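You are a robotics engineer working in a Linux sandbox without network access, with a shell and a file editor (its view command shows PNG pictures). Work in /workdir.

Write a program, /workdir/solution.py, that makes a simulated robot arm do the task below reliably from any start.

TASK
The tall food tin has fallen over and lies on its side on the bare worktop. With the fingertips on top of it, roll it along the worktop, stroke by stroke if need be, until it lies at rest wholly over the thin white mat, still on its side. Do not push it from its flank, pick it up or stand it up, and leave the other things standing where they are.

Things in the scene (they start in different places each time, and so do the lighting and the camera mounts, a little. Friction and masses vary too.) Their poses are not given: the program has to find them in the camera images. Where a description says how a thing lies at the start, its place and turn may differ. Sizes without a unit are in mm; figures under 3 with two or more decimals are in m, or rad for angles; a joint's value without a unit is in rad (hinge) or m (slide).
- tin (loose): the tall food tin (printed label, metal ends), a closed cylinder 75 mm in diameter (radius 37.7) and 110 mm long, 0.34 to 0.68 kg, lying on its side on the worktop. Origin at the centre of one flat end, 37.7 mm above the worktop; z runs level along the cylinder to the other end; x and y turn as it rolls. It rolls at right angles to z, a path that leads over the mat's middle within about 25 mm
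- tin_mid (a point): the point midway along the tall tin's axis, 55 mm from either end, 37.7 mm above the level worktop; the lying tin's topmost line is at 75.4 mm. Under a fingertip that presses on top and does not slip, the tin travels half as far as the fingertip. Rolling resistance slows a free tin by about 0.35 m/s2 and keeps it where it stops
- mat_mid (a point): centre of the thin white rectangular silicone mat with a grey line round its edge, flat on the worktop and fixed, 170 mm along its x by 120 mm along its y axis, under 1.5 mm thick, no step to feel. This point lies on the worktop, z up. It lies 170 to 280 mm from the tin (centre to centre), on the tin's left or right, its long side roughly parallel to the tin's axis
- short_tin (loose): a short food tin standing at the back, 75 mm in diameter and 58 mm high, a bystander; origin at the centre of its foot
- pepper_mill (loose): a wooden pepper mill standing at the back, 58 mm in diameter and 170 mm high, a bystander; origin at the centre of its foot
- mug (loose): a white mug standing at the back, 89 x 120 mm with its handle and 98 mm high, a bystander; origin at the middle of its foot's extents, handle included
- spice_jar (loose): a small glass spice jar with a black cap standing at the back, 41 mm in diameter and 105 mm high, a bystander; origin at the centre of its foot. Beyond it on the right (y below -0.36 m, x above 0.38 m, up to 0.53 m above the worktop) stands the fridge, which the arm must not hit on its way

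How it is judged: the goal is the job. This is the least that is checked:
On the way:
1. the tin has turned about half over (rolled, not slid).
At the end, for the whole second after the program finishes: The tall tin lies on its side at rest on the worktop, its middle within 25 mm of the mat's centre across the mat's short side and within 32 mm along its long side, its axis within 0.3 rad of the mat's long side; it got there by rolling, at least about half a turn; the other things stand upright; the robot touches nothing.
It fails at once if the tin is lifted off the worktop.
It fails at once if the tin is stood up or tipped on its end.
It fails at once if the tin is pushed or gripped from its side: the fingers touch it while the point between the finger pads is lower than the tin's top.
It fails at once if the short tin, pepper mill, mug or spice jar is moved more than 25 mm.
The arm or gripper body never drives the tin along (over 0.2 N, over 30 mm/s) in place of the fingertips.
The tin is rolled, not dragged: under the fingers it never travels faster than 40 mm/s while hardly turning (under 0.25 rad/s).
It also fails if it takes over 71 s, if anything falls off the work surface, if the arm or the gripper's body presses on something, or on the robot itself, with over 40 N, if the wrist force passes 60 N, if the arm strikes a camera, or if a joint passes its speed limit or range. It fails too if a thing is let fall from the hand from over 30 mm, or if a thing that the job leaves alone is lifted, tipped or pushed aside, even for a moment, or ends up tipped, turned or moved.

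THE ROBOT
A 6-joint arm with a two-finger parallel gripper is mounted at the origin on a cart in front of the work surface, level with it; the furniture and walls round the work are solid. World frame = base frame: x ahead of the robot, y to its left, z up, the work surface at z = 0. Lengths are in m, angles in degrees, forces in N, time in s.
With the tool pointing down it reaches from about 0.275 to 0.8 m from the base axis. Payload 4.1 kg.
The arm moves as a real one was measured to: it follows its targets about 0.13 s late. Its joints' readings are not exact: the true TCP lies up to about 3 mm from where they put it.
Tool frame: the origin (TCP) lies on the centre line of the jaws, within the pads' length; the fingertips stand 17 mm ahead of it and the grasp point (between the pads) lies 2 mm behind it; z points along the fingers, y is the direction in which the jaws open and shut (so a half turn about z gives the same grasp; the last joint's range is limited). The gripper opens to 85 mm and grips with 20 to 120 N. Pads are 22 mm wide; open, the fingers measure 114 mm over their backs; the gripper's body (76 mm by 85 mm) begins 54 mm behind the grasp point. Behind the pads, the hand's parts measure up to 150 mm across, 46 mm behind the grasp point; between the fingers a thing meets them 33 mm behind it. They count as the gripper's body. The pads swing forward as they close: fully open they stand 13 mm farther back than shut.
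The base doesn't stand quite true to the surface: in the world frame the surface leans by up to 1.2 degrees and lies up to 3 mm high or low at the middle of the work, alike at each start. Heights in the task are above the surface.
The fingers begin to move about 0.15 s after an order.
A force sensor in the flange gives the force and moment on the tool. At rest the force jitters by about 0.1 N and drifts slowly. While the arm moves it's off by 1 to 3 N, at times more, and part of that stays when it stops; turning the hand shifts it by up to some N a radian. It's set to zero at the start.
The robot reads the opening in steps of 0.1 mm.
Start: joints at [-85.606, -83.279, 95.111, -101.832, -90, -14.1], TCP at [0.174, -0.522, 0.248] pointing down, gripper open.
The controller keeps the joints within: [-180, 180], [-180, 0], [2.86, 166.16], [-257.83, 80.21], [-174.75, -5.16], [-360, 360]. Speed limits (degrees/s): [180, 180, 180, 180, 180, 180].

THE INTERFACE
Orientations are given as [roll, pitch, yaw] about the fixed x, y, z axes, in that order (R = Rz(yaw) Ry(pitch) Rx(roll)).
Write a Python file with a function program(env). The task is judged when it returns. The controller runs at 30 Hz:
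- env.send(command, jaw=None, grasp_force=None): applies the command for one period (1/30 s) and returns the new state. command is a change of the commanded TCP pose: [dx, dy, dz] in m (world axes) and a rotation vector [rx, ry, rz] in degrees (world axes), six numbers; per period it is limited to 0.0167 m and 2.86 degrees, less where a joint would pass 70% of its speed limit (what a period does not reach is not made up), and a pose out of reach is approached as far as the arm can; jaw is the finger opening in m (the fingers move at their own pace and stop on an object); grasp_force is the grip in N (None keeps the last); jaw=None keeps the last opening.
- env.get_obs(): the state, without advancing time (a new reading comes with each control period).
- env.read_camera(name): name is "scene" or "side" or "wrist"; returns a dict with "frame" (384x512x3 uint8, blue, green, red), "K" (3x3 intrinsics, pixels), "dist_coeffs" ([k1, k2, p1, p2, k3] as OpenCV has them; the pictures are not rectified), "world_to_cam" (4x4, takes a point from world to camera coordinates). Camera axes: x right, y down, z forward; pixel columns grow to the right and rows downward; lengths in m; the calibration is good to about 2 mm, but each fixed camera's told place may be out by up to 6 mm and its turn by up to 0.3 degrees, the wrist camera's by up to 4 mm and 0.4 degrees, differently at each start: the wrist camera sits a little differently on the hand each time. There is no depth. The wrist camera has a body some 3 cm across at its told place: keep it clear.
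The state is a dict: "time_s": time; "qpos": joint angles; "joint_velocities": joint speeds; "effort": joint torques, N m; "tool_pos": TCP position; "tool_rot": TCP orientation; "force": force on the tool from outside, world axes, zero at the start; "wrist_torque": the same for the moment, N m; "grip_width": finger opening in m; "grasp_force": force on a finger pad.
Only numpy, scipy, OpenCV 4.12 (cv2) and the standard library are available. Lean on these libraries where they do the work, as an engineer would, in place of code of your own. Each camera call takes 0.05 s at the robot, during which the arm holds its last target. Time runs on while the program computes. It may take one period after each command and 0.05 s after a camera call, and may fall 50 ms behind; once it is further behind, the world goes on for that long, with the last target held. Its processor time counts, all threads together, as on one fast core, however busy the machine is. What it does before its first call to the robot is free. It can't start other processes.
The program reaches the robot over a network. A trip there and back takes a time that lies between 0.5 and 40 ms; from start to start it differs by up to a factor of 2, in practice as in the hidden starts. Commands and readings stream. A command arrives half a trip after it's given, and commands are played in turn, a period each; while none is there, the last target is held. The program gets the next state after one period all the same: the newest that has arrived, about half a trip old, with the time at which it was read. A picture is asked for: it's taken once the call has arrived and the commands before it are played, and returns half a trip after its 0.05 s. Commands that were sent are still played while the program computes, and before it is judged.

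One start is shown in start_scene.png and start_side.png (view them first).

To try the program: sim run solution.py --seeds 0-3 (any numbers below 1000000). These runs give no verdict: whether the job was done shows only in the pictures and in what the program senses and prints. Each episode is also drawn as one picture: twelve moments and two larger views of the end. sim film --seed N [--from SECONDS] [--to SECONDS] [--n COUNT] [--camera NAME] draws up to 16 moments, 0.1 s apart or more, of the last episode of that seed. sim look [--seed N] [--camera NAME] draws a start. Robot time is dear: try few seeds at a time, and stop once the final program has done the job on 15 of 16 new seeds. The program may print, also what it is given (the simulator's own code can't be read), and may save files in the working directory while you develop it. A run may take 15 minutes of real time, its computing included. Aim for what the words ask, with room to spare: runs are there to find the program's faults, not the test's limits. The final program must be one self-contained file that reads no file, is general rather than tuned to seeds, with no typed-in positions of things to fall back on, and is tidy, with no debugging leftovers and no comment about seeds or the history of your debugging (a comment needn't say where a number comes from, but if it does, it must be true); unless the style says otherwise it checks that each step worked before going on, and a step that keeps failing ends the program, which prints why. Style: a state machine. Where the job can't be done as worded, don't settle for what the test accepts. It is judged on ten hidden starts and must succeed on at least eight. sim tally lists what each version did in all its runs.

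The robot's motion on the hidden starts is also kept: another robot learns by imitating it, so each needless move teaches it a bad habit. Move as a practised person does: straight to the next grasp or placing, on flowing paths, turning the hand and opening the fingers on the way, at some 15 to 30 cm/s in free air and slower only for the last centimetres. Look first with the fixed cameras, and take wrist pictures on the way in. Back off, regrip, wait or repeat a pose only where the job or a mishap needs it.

View /workdir/start_scene.png

View /workdir/start_side.png

```bash
cd /workdir; ls -la; sim --help; sim run --help; sim look --help; nproc; python3 -V
```

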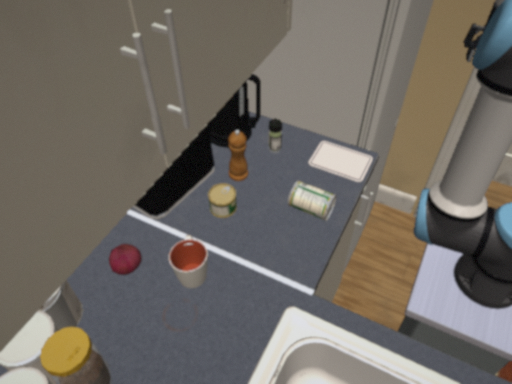

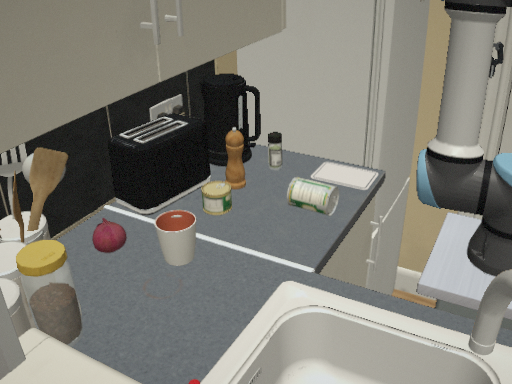

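```text
total 568
drwxr-xr-x  3 agent agent   4096 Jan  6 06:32 .
drwxr-xr-x 23 root  root    4096 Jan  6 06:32 ..
drwxr-xr-x  2 agent agent   4096 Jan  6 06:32 pics
-rw-r--r--  1 agent agent 264730 Jan  1  1970 start_scene.png
-rw-r--r--  1 agent agent 302527 Jan  1  1970 start_side.png
usage: sim [-h] {run,look,film,tally} ...

positional arguments:
  {run,look,film,tally}

options:
  -h, --help            show this help message and exit
usage: sim run [-h] [--seeds SEEDS] [--film] program

positional arguments:
  program

options:
  -h, --help     show this help message and exit
  --seeds SEEDS
  --film
usage: sim look [-h] [--seed SEED] [--camera CAMERA]

options:
  -h, --help       show this help message and exit
  --seed SEED
  --camera CAMERA
4
Python 3.13.15
```

```bash
cd /workdir; mkdir -p dev data; cat > dev/grab.py <<'E'
import numpy as np, cv2, pickle, os, time
def program(env):
    o=env.get_obs()
    d={n:env.read_camera(n) for n in ("scene","side","wrist")}
    d['obs']=o
    tag="%d"%(time.time_ns()%10**9)
    print(tag)
    np.set_printoptions(precision=4,suppress=True)
    print(o)
    for n in ("scene","side","wrist"):
        print(n,d[n]['K'],d[n]['dist_coeffs'],np.linalg.inv(d[n]['world_to_cam']))
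    pickle.dump(d,open("/workdir/data/g_%s.pkl"%tag,"wb"))
E
sim run dev/grab.py --seeds 0-1; ls data pics
```

```text
seed 0: ran (1.47 s)
  peaks (forces smoothed over 0.04 s; joint_speed as a share of its limit): {'wrist_N': 0.03, 'joint_speed': 0.0}
  printed:
    684113010
    {'time_s': 0.0, 'qpos': array([ -85.6061,  -83.2794,   95.1115, -101.8316,  -90.0002,  -14.1009]), 'joint_velocities': array([ 0.0733, -0.0576, -0.2028, -0.0243, -0.1725,  0.0033]), 'effort': array([  0.009 , -27.6744, -22.733 ,  -2.5321,   0.0092,   0.0014]), 'tool_pos': array([ 0.1745, -0.5216,  0.2483]), 'tool_rot': array([179.9999,   0.0005, -71.5051]), 'force': array([0., 0., 0.]), 'wrist_torque': array([-0.    , -0.0006,  0.0004]), 'grasp_force': 0.0, 'grip_width': 0.085396}
    scene [[454.6293   0.     262.3331]
     [  0.     454.6293 188.8784]
     [  0.       0.       1.    ]] [0.0367 0.     0.     0.     0.    ] [[-0.9173 -0.2974  0.2648  0.2431]
     [-0.3979  0.7079 -0.5836  0.7273]
     [-0.0139 -0.6407 -0.7677  0.9738]
     [ 0.      0.      0.      1.    ]]
    side [[518.6162   0.     254.4363]
     [  0.     518.6162 186.002 ]
     [  0.       0.       1.    ]] [-0.1582  0.      0.      0.      0.    ] [[-0.8816 -0.2156  0.4198  0.0167]
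     [-0.4718  0.4259 -0.772   1.0542]
     [-0.0123 -0.8787 -0.4772  0.6867]
     [ 0.      0.      0.      1.    ]]
    wrist [[345.4134   0.     253.2875]
     [  0.     345.4134 190.6532]
     [  0.       0.       1.    ]] [-0.0023  0.      0.      0.      0.    ] [[-0.9485 -0.3037 -0.0905  0.2219]
     [-0.3169  0.9077  0.275  -0.5841]
     [-0.0014  0.2895 -0.9572  0.3744]
     [ 0.      0.      0.      1.    ]]
seed 1: ran (1.47 s)
  peaks (forces smoothed over 0.04 s; joint_speed as a share of its limit): {'wrist_N': 0.03, 'joint_speed': 0.0}
  printed:
    389327622
    {'time_s': 0.0, 'qpos': array([ -85.6054,  -83.2794,   95.1108, -101.8322,  -90.0002,  -14.1003]), 'joint_velocities': array([-0.0428,  0.0242, -0.178 ,  0.0386,  0.1505,  0.1497]), 'effort': array([  0.0098, -27.6791, -22.7312,  -2.5316,   0.0132,   0.0033]), 'tool_pos': array([ 0.1745, -0.5216,  0.2483]), 'tool_rot': array([179.9996,  -0.0008, -71.5051]), 'force': array([0., 0., 0.]), 'wrist_torque': array([0.0074, 0.0049, 0.0028]), 'grasp_force': 0.0, 'grip_width': 0.085396}
    scene [[454.6293   0.     262.3331]
     [  0.     454.6293 188.8784]
     [  0.       0.       1.    ]] [0.0367 0.     0.     0.     0.    ] [[-0.8938 -0.3437  0.2881  0.2592]
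     [-0.4485  0.6884 -0.5701  0.7457]
     [-0.0024 -0.6387 -0.7694  0.9765]
     [ 0.      0.      0.      1.    ]]
    side [[518.6162   0.     254.4363]
     [  0.     518.6162 186.002 ]
     [  0.       0.       1.    ]] [-0.1582  0.      0.      0.      0.    ] [[-0.8897 -0.2218  0.399   0.0345]
     [-0.4565  0.4425 -0.7719  1.059 ]
     [-0.0054 -0.8689 -0.495   0.7098]
     [ 0.      0.      0.      1.    ]]
    wrist [[345.4134   0.     253.2875]
     [  0.     345.4134 190.6532]
     [  0.       0.       1.    ]] [-0.0023  0.      0.      0.      0.    ] [[-0.9485 -0.3037 -0.0905  0.2219]
     [-0.3169  0.9077  0.275  -0.5841]
     [-0.0014  0.2895 -0.9572  0.3744]
     [ 0.      0.      0.      1.    ]]
2 run
data:
g_389327622.pkl
g_684113010.pkl

pics:
```

```bash
cd /workdir; sim run dev/grab.py --seeds 2-11 | grep -v '^ *\[\|^ *{\|scene\|side\|wrist \[' ; cat > dev/mont.py <<'E'
import numpy as np, cv2, pickle, glob, os
fs=sorted(glob.glob('data/g_*.pkl'),key=os.path.getmtime)
def ortho(c,z=0,res=0.002):
    xs=np.arange(0.95,0.15,-res); ys=np.arange(0.4,-0.5,-res)
    X,Y=np.meshgrid(xs,ys,indexing='ij')
    P=np.stack([X,Y,X*0+z],-1).reshape(-1,3)
    T=c['world_to_cam']
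    uv,_=cv2.projectPoints(P,cv2.Rodrigues(T[:3,:3])[0],T[:3,3],c['K'],np.array(c['dist_coeffs']))
    uv=uv.reshape(*X.shape,2).astype(np.float32)
    return cv2.remap(c['frame'],uv[...,0],uv[...,1],cv2.INTER_CUBIC)
ds=[pickle.load(open(f,'rb')) for f in fs]
for n in ('scene','side'):
    im=[d[n]['frame'] for d in ds]
    cv2.imwrite(f'pics/m_{n}.png',np.vstack([np.hstack(im[i:i+4]) for i in range(0,12,4)]))
    im=[ortho(d[n]) for d in ds]
    cv2.imwrite(f'pics/o_{n}.png',np.vstack([np.hstack(im[i:i+4]) for i in range(0,12,4)]))
cv2.imwrite('pics/w.png',ds[0]['wrist']['frame'])
E
python3 dev/mont.py; ls pics; ls /workdir
```

View /workdir/pics/m_scene.png

View /workdir/pics/m_side.png

View /workdir/pics/o_scene.png

View /workdir/pics/w.png

```text
seed 2: ran (1.47 s)
  peaks (forces smoothed over 0.04 s; joint_speed as a share of its limit): {'wrist_N': 0.03, 'joint_speed': 0.0}
  printed:
    657209180
seed 3: ran (1.47 s)
  peaks (forces smoothed over 0.04 s; joint_speed as a share of its limit): {'wrist_N': 0.03, 'joint_speed': 0.0}
  printed:
    724297995
seed 4: ran (1.46 s)
  peaks (forces smoothed over 0.04 s; joint_speed as a share of its limit): {'wrist_N': 0.03, 'joint_speed': 0.0}
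  printed:
    202163174
seed 5: ran (1.46 s)
  peaks (forces smoothed over 0.04 s; joint_speed as a share of its limit): {'wrist_N': 0.03, 'joint_speed': 0.0}
  printed:
    437654000
seed 6: ran (1.47 s)
  peaks (forces smoothed over 0.04 s; joint_speed as a share of its limit): {'wrist_N': 0.03, 'joint_speed': 0.0}
  printed:
    659281218
seed 7: ran (1.46 s)
  peaks (forces smoothed over 0.04 s; joint_speed as a share of its limit): {'wrist_N': 0.03, 'joint_speed': 0.0}
  printed:
    170513924
seed 8: ran (1.47 s)
  peaks (forces smoothed over 0.04 s; joint_speed as a share of its limit): {'wrist_N': 0.03, 'joint_speed': 0.0}
  printed:
    920778289
seed 9: ran (1.47 s)
  peaks (forces smoothed over 0.04 s; joint_speed as a share of its limit): {'wrist_N': 0.03, 'joint_speed': 0.0}
  printed:
    32208704
seed 10: ran (1.47 s)
  peaks (forces smoothed over 0.04 s; joint_speed as a share of its limit): {'wrist_N': 0.03, 'joint_speed': 0.0}
  printed:
    356794581
seed 11: ran (1.47 s)
  peaks (forces smoothed over 0.04 s; joint_speed as a share of its limit): {'wrist_N': 0.03, 'joint_speed': 0.0}
  printed:
    890158702
10 run
m_scene.png
m_side.png
o_scene.png
o_side.png
w.png
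data
dev
pics
start_scene.png
start_side.png
```

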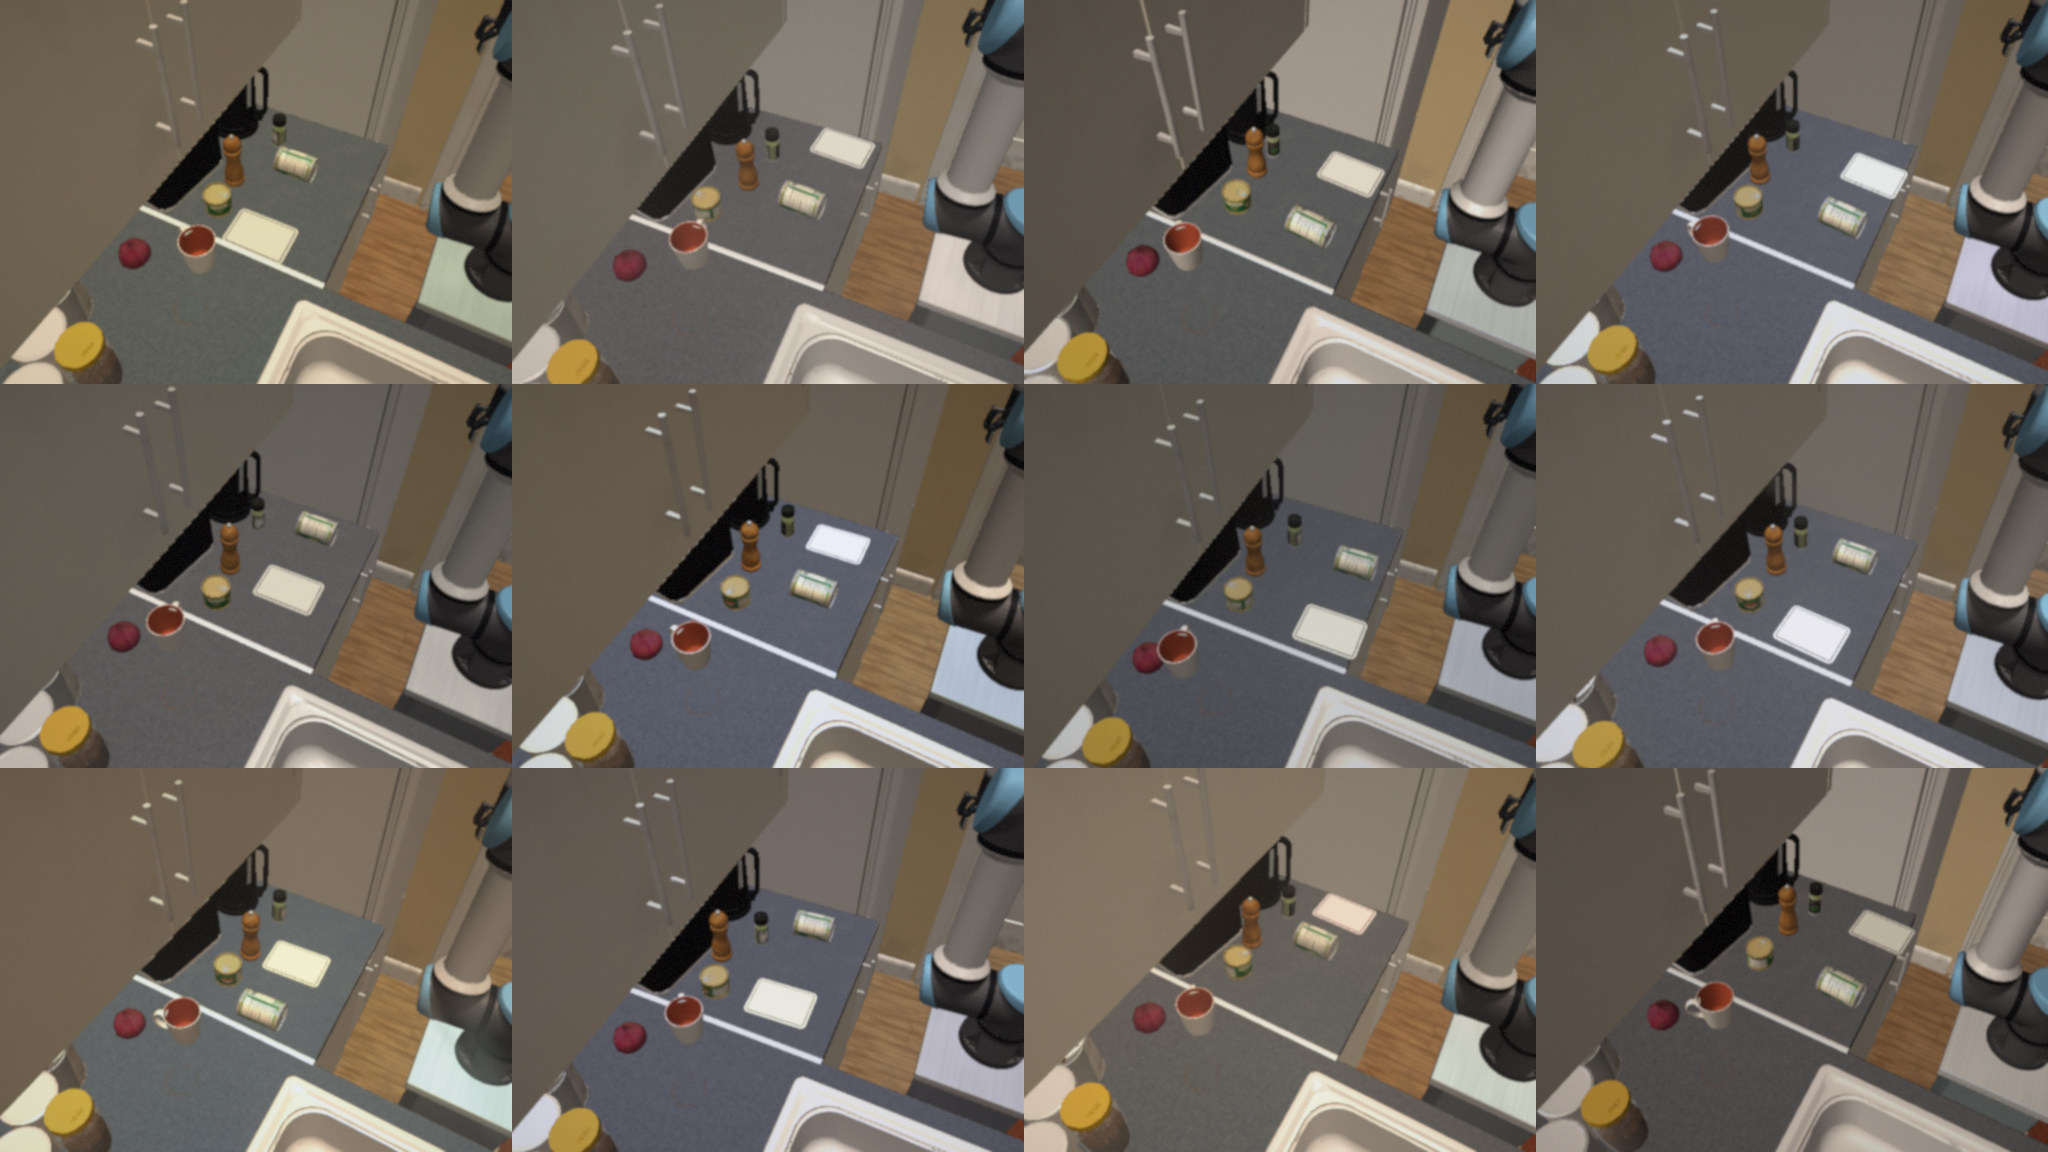

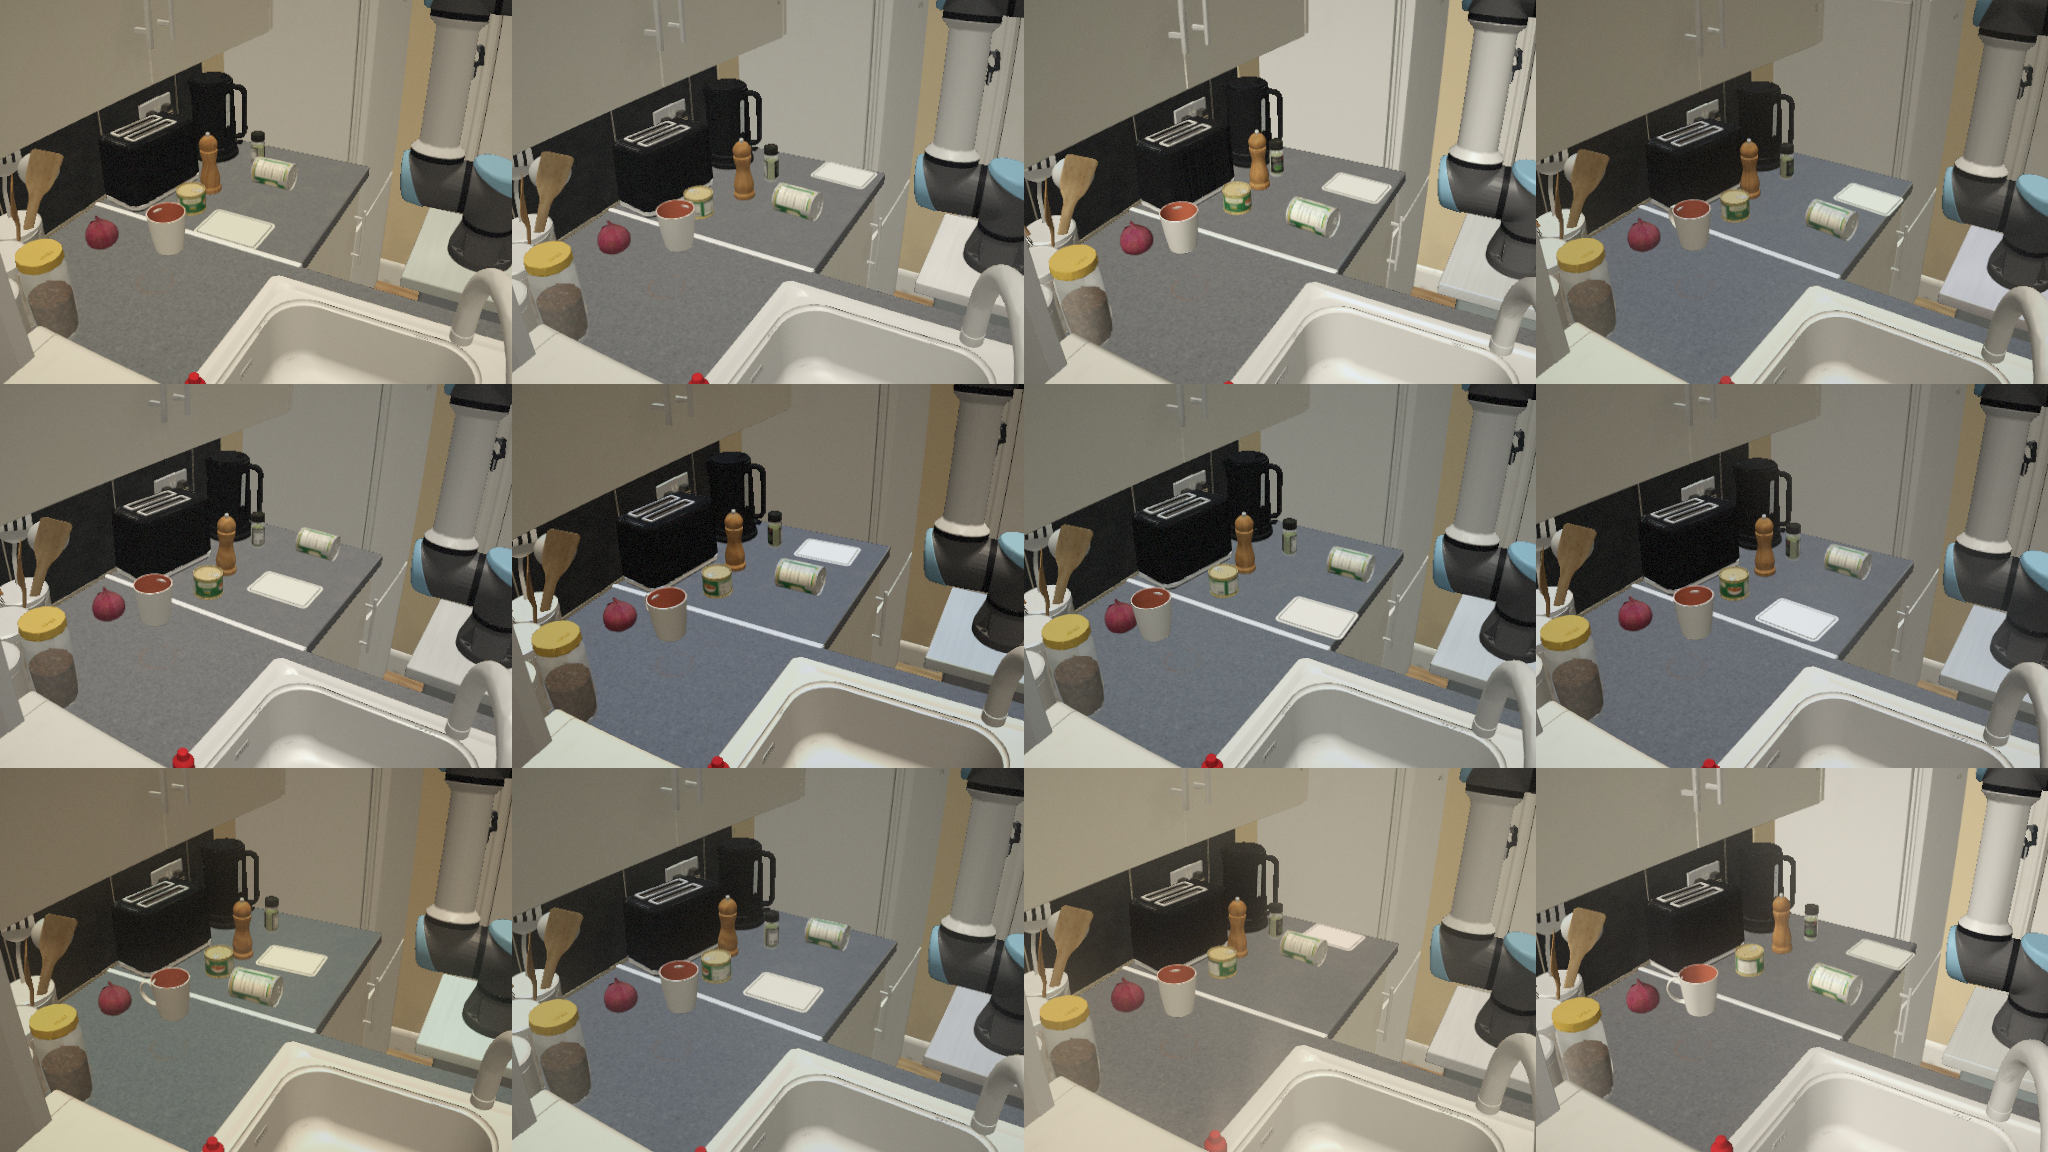

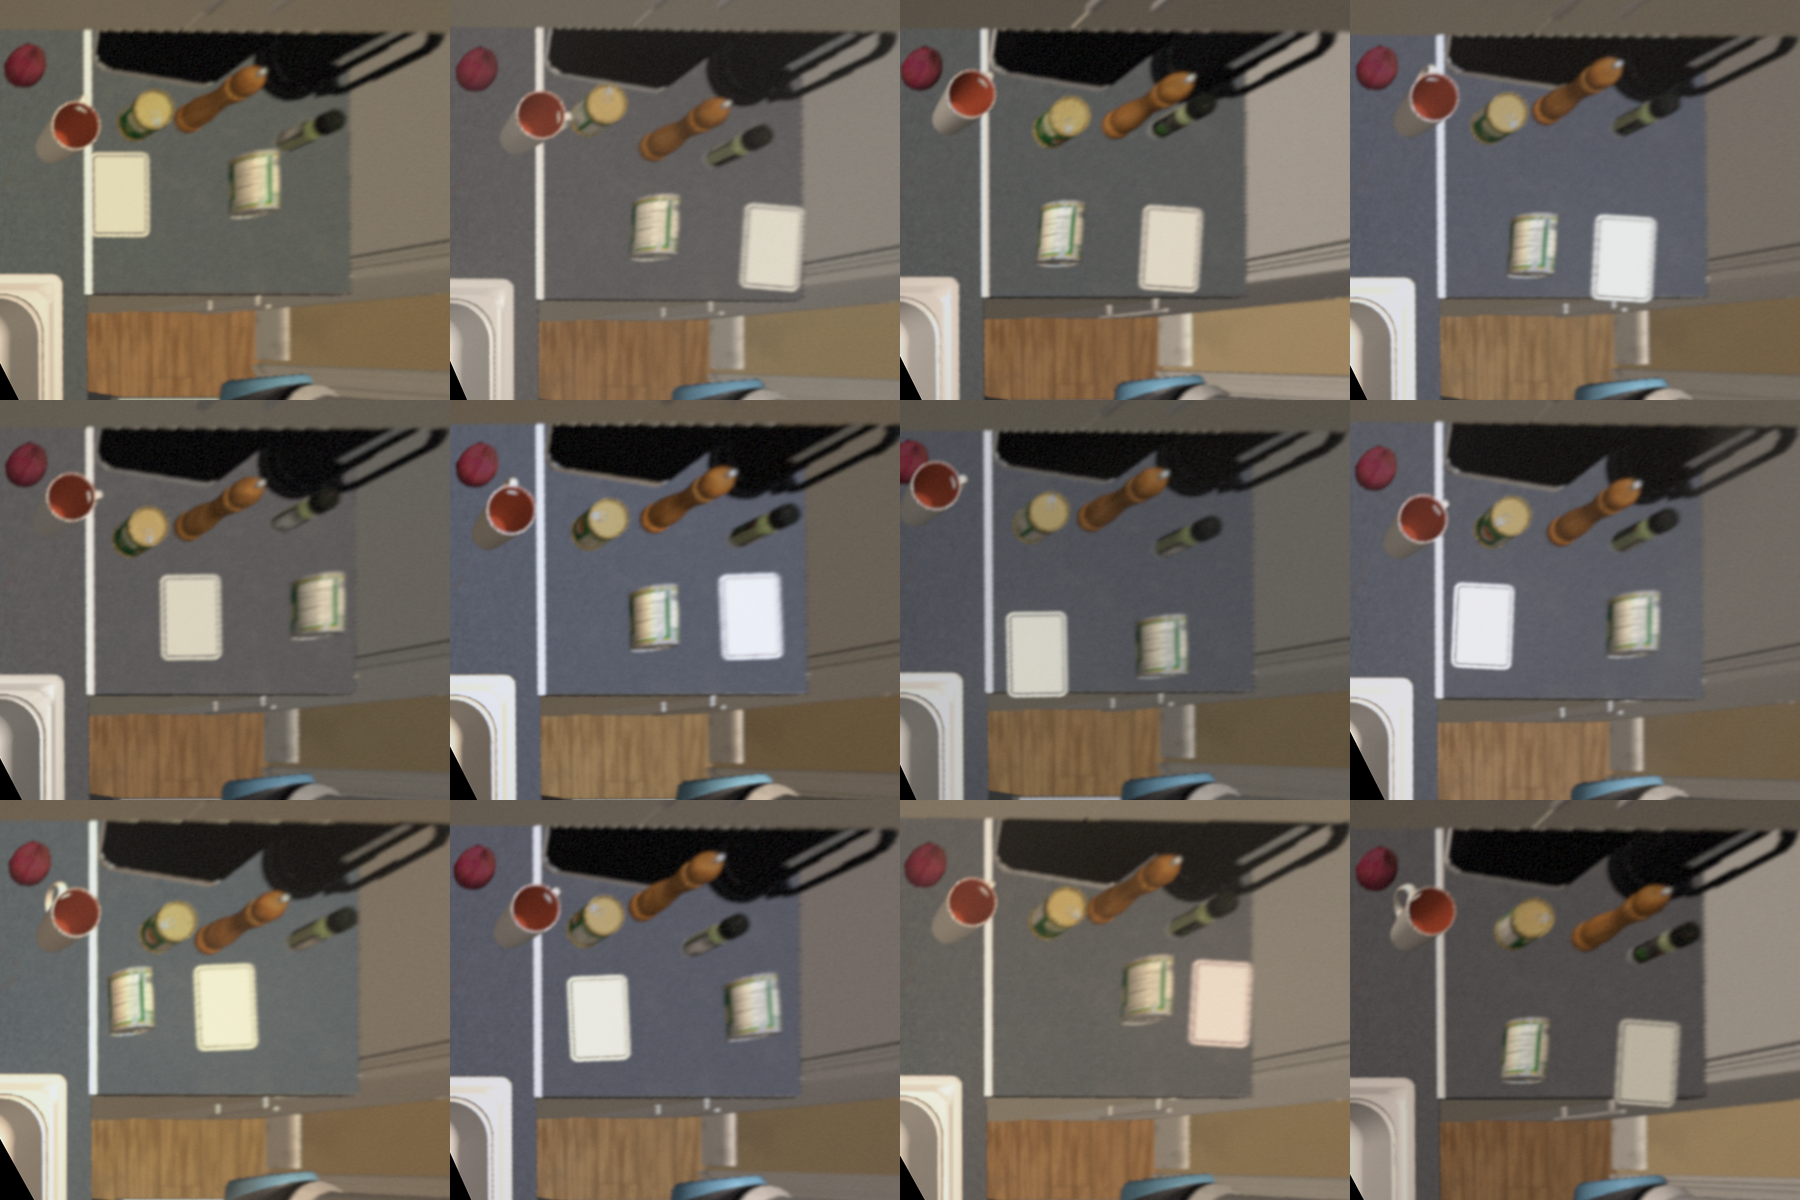

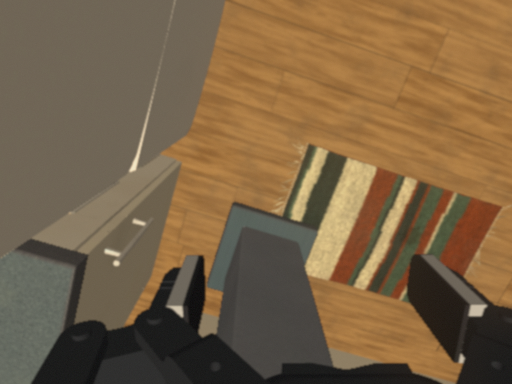

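```bash
cd /workdir; cat > dev/vis.py <<'E'
import cv2
import numpy as np
from scipy.optimize import least_squares
cv2.setNumThreads(1)
TIN_R, TIN_L = 0.0377, 0.110
MAT_L, MAT_W = 0.170, 0.120

class View:
    def __init__(self, shot):
        self.image = shot["frame"]
        self.K = np.asarray(shot["K"], float)
        self.k1 = float(shot["dist_coeffs"][0])
        self.dist = np.asarray(shot["dist_coeffs"], float)
        T = np.asarray(shot["world_to_cam"], float)
        self.R, self.t = T[:3, :3], T[:3, 3]
        self.eye = -self.R.T @ self.t
    def project(self, p):
        q = p @ self.R.T + self.t
        n = q[..., :2] / q[..., 2:]
        n = n * (1 + self.k1 * (n ** 2).sum(-1, keepdims=True))
        return n * np.diag(self.K)[:2] + self.K[:2, 2]
    def sample(self, uv):
        uv = uv.astype(np.float32)
        return cv2.remap(self.image, uv[..., 0], uv[..., 1], cv2.INTER_LINEAR, borderMode=cv2.BORDER_REPLICATE).astype(np.float32)

CELL=0.004
GX,GY=np.meshgrid(np.arange(0.28,0.76,CELL),np.arange(-0.40,0.32,CELL),indexing='ij')
def plan(view,z):
    return view.sample(view.project(np.dstack([GX,GY,np.full_like(GX,z)])))
def box(im,lx,ly):
    return cv2.blur(im,(int(ly/CELL)|1,int(lx/CELL)|1))
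def blob(im,lx,ly,rim=0.012):
    a,b=(lx+2*rim)*(ly+2*rim),lx*ly
    inner=box(im,lx,ly)
    return inner-(a*box(im,lx+2*rim,ly+2*rim)-b*inner)/(a-b)
def coarse(view):
    flat=plan(view,0)
    top=np.median(flat[(GX>0.38)&(GX<0.65)&(GY>-0.3)&(GY<0.2)],axis=0)
    light=np.clip((flat.mean(2)/top.mean()-1.3)/0.3,0,1)
    s=blob(light,MAT_L,MAT_W)
    i=np.argmax(s); mat=np.array([GX.flat[i],GY.flat[i]]); sm=s.flat[i]
    odd=np.clip((np.linalg.norm(plan(view,TIN_R)-top,axis=2)-15)/25,0,1).astype(np.float32)
    s=blob(odd,TIN_L+0.01,0.095)
    d=np.hypot(GX-mat[0],GY-mat[1])
    s[(d<0.15)|(d>0.30)|(abs(GX-mat[0])>0.08)]=-1
    i=np.argmax(s)
    return mat,sm,np.array([GX.flat[i],GY.flat[i]]),s.flat[i]
E
cat > dev/t1.py <<'E'
import sys; sys.path.insert(0,'dev')
from vis import *
import pickle,glob,os,time
np.set_printoptions(precision=3,suppress=True)
fs=sorted(glob.glob('data/g_*.pkl'),key=os.path.getmtime)
for k,f in enumerate(fs):
    d=pickle.load(open(f,'rb')); t=time.time()
    print(k,*coarse(View(d['scene'])),'|',*coarse(View(d['side'])),time.time()-t)
d=pickle.load(open(fs[0],'rb'))
cv2.imwrite('pics/z.png',np.vstack([np.hstack([cv2.resize(pickle.load(open(fs[k],'rb'))[n]['frame'][100:260,220:400],None,fx=3,fy=3,interpolation=cv2.INTER_CUBIC) for k in (0,4,10)]) for n in ('scene','side')]))
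E
python3 dev/t1.py; sim look --seed 0 --camera foo
```

View /workdir/pics/z.png

```text
0 [0.56  0.172] 0.70700794 [ 0.584 -0.08 ] 0.64465094 | [0.556 0.164] 0.7742204 [ 0.584 -0.112] 0.6004493 0.09498715400695801
1 [ 0.456 -0.244] 0.8251064 [0.496 0.016] 0.7592549 | [ 0.456 -0.224] 0.8220618 [0.504 0.012] 0.6622524 0.11528563499450684
2 [ 0.452 -0.14 ] 0.88708484 [0.472 0.104] 0.7651063 | [ 0.46  -0.136] 0.8821532 [0.5   0.084] 0.65022683 0.0318446159362793
3 [ 0.432 -0.148] 0.8360506 [0.452 0.06 ] 0.7983231 | [ 0.436 -0.136] 0.8985589 [0.472 0.048] 0.6659405 0.031421661376953125
4 [0.516 0.02 ] 0.9559943 [ 0.54  -0.212] 0.704155 | [0.516 0.012] 0.9205286 [ 0.548 -0.244] 0.5798272 0.04205775260925293
5 [ 0.52 -0.2 ] 0.85085326 [0.508 0.02 ] 0.72628725 | [ 0.512 -0.188] 0.9243238 [0.516 0.004] 0.60915935 0.03831648826599121
6 [0.444 0.128] 0.9000257 [ 0.452 -0.1  ] 0.7292645 | [0.436 0.124] 0.9428695 [ 0.46  -0.124] 0.6515239 0.08654642105102539
7 [0.5   0.136] 0.8956814 [ 0.504 -0.144] 0.64299154 | [0.5  0.14] 0.9104194 [ 0.516 -0.156] 0.62072915 0.052614450454711914
8 [ 0.536 -0.052] 0.8872365 [0.548 0.16 ] 0.782539 | [ 0.532 -0.048] 0.9069413 [0.548 0.14 ] 0.59835863 0.03096294403076172
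9 [0.516 0.104] 0.88913155 [ 0.532 -0.18 ] 0.65733963 | [0.512 0.116] 0.88655055 [ 0.54  -0.168] 0.4427491 0.029250621795654297
10 [ 0.544 -0.24 ] 0.8604176 [ 0.568 -0.072] 0.7152543 | [ 0.54  -0.224] 0.65578437 [ 0.536 -0.024] 0.40490556 0.04256296157836914
11 [ 0.424 -0.192] 0.8155477 [0.44  0.076] 0.80045134 | [ 0.44  -0.192] 0.82766753 [0.476 0.052] 0.6351876 0.05872797966003418
refused: cameras: scene, side, wrist
```

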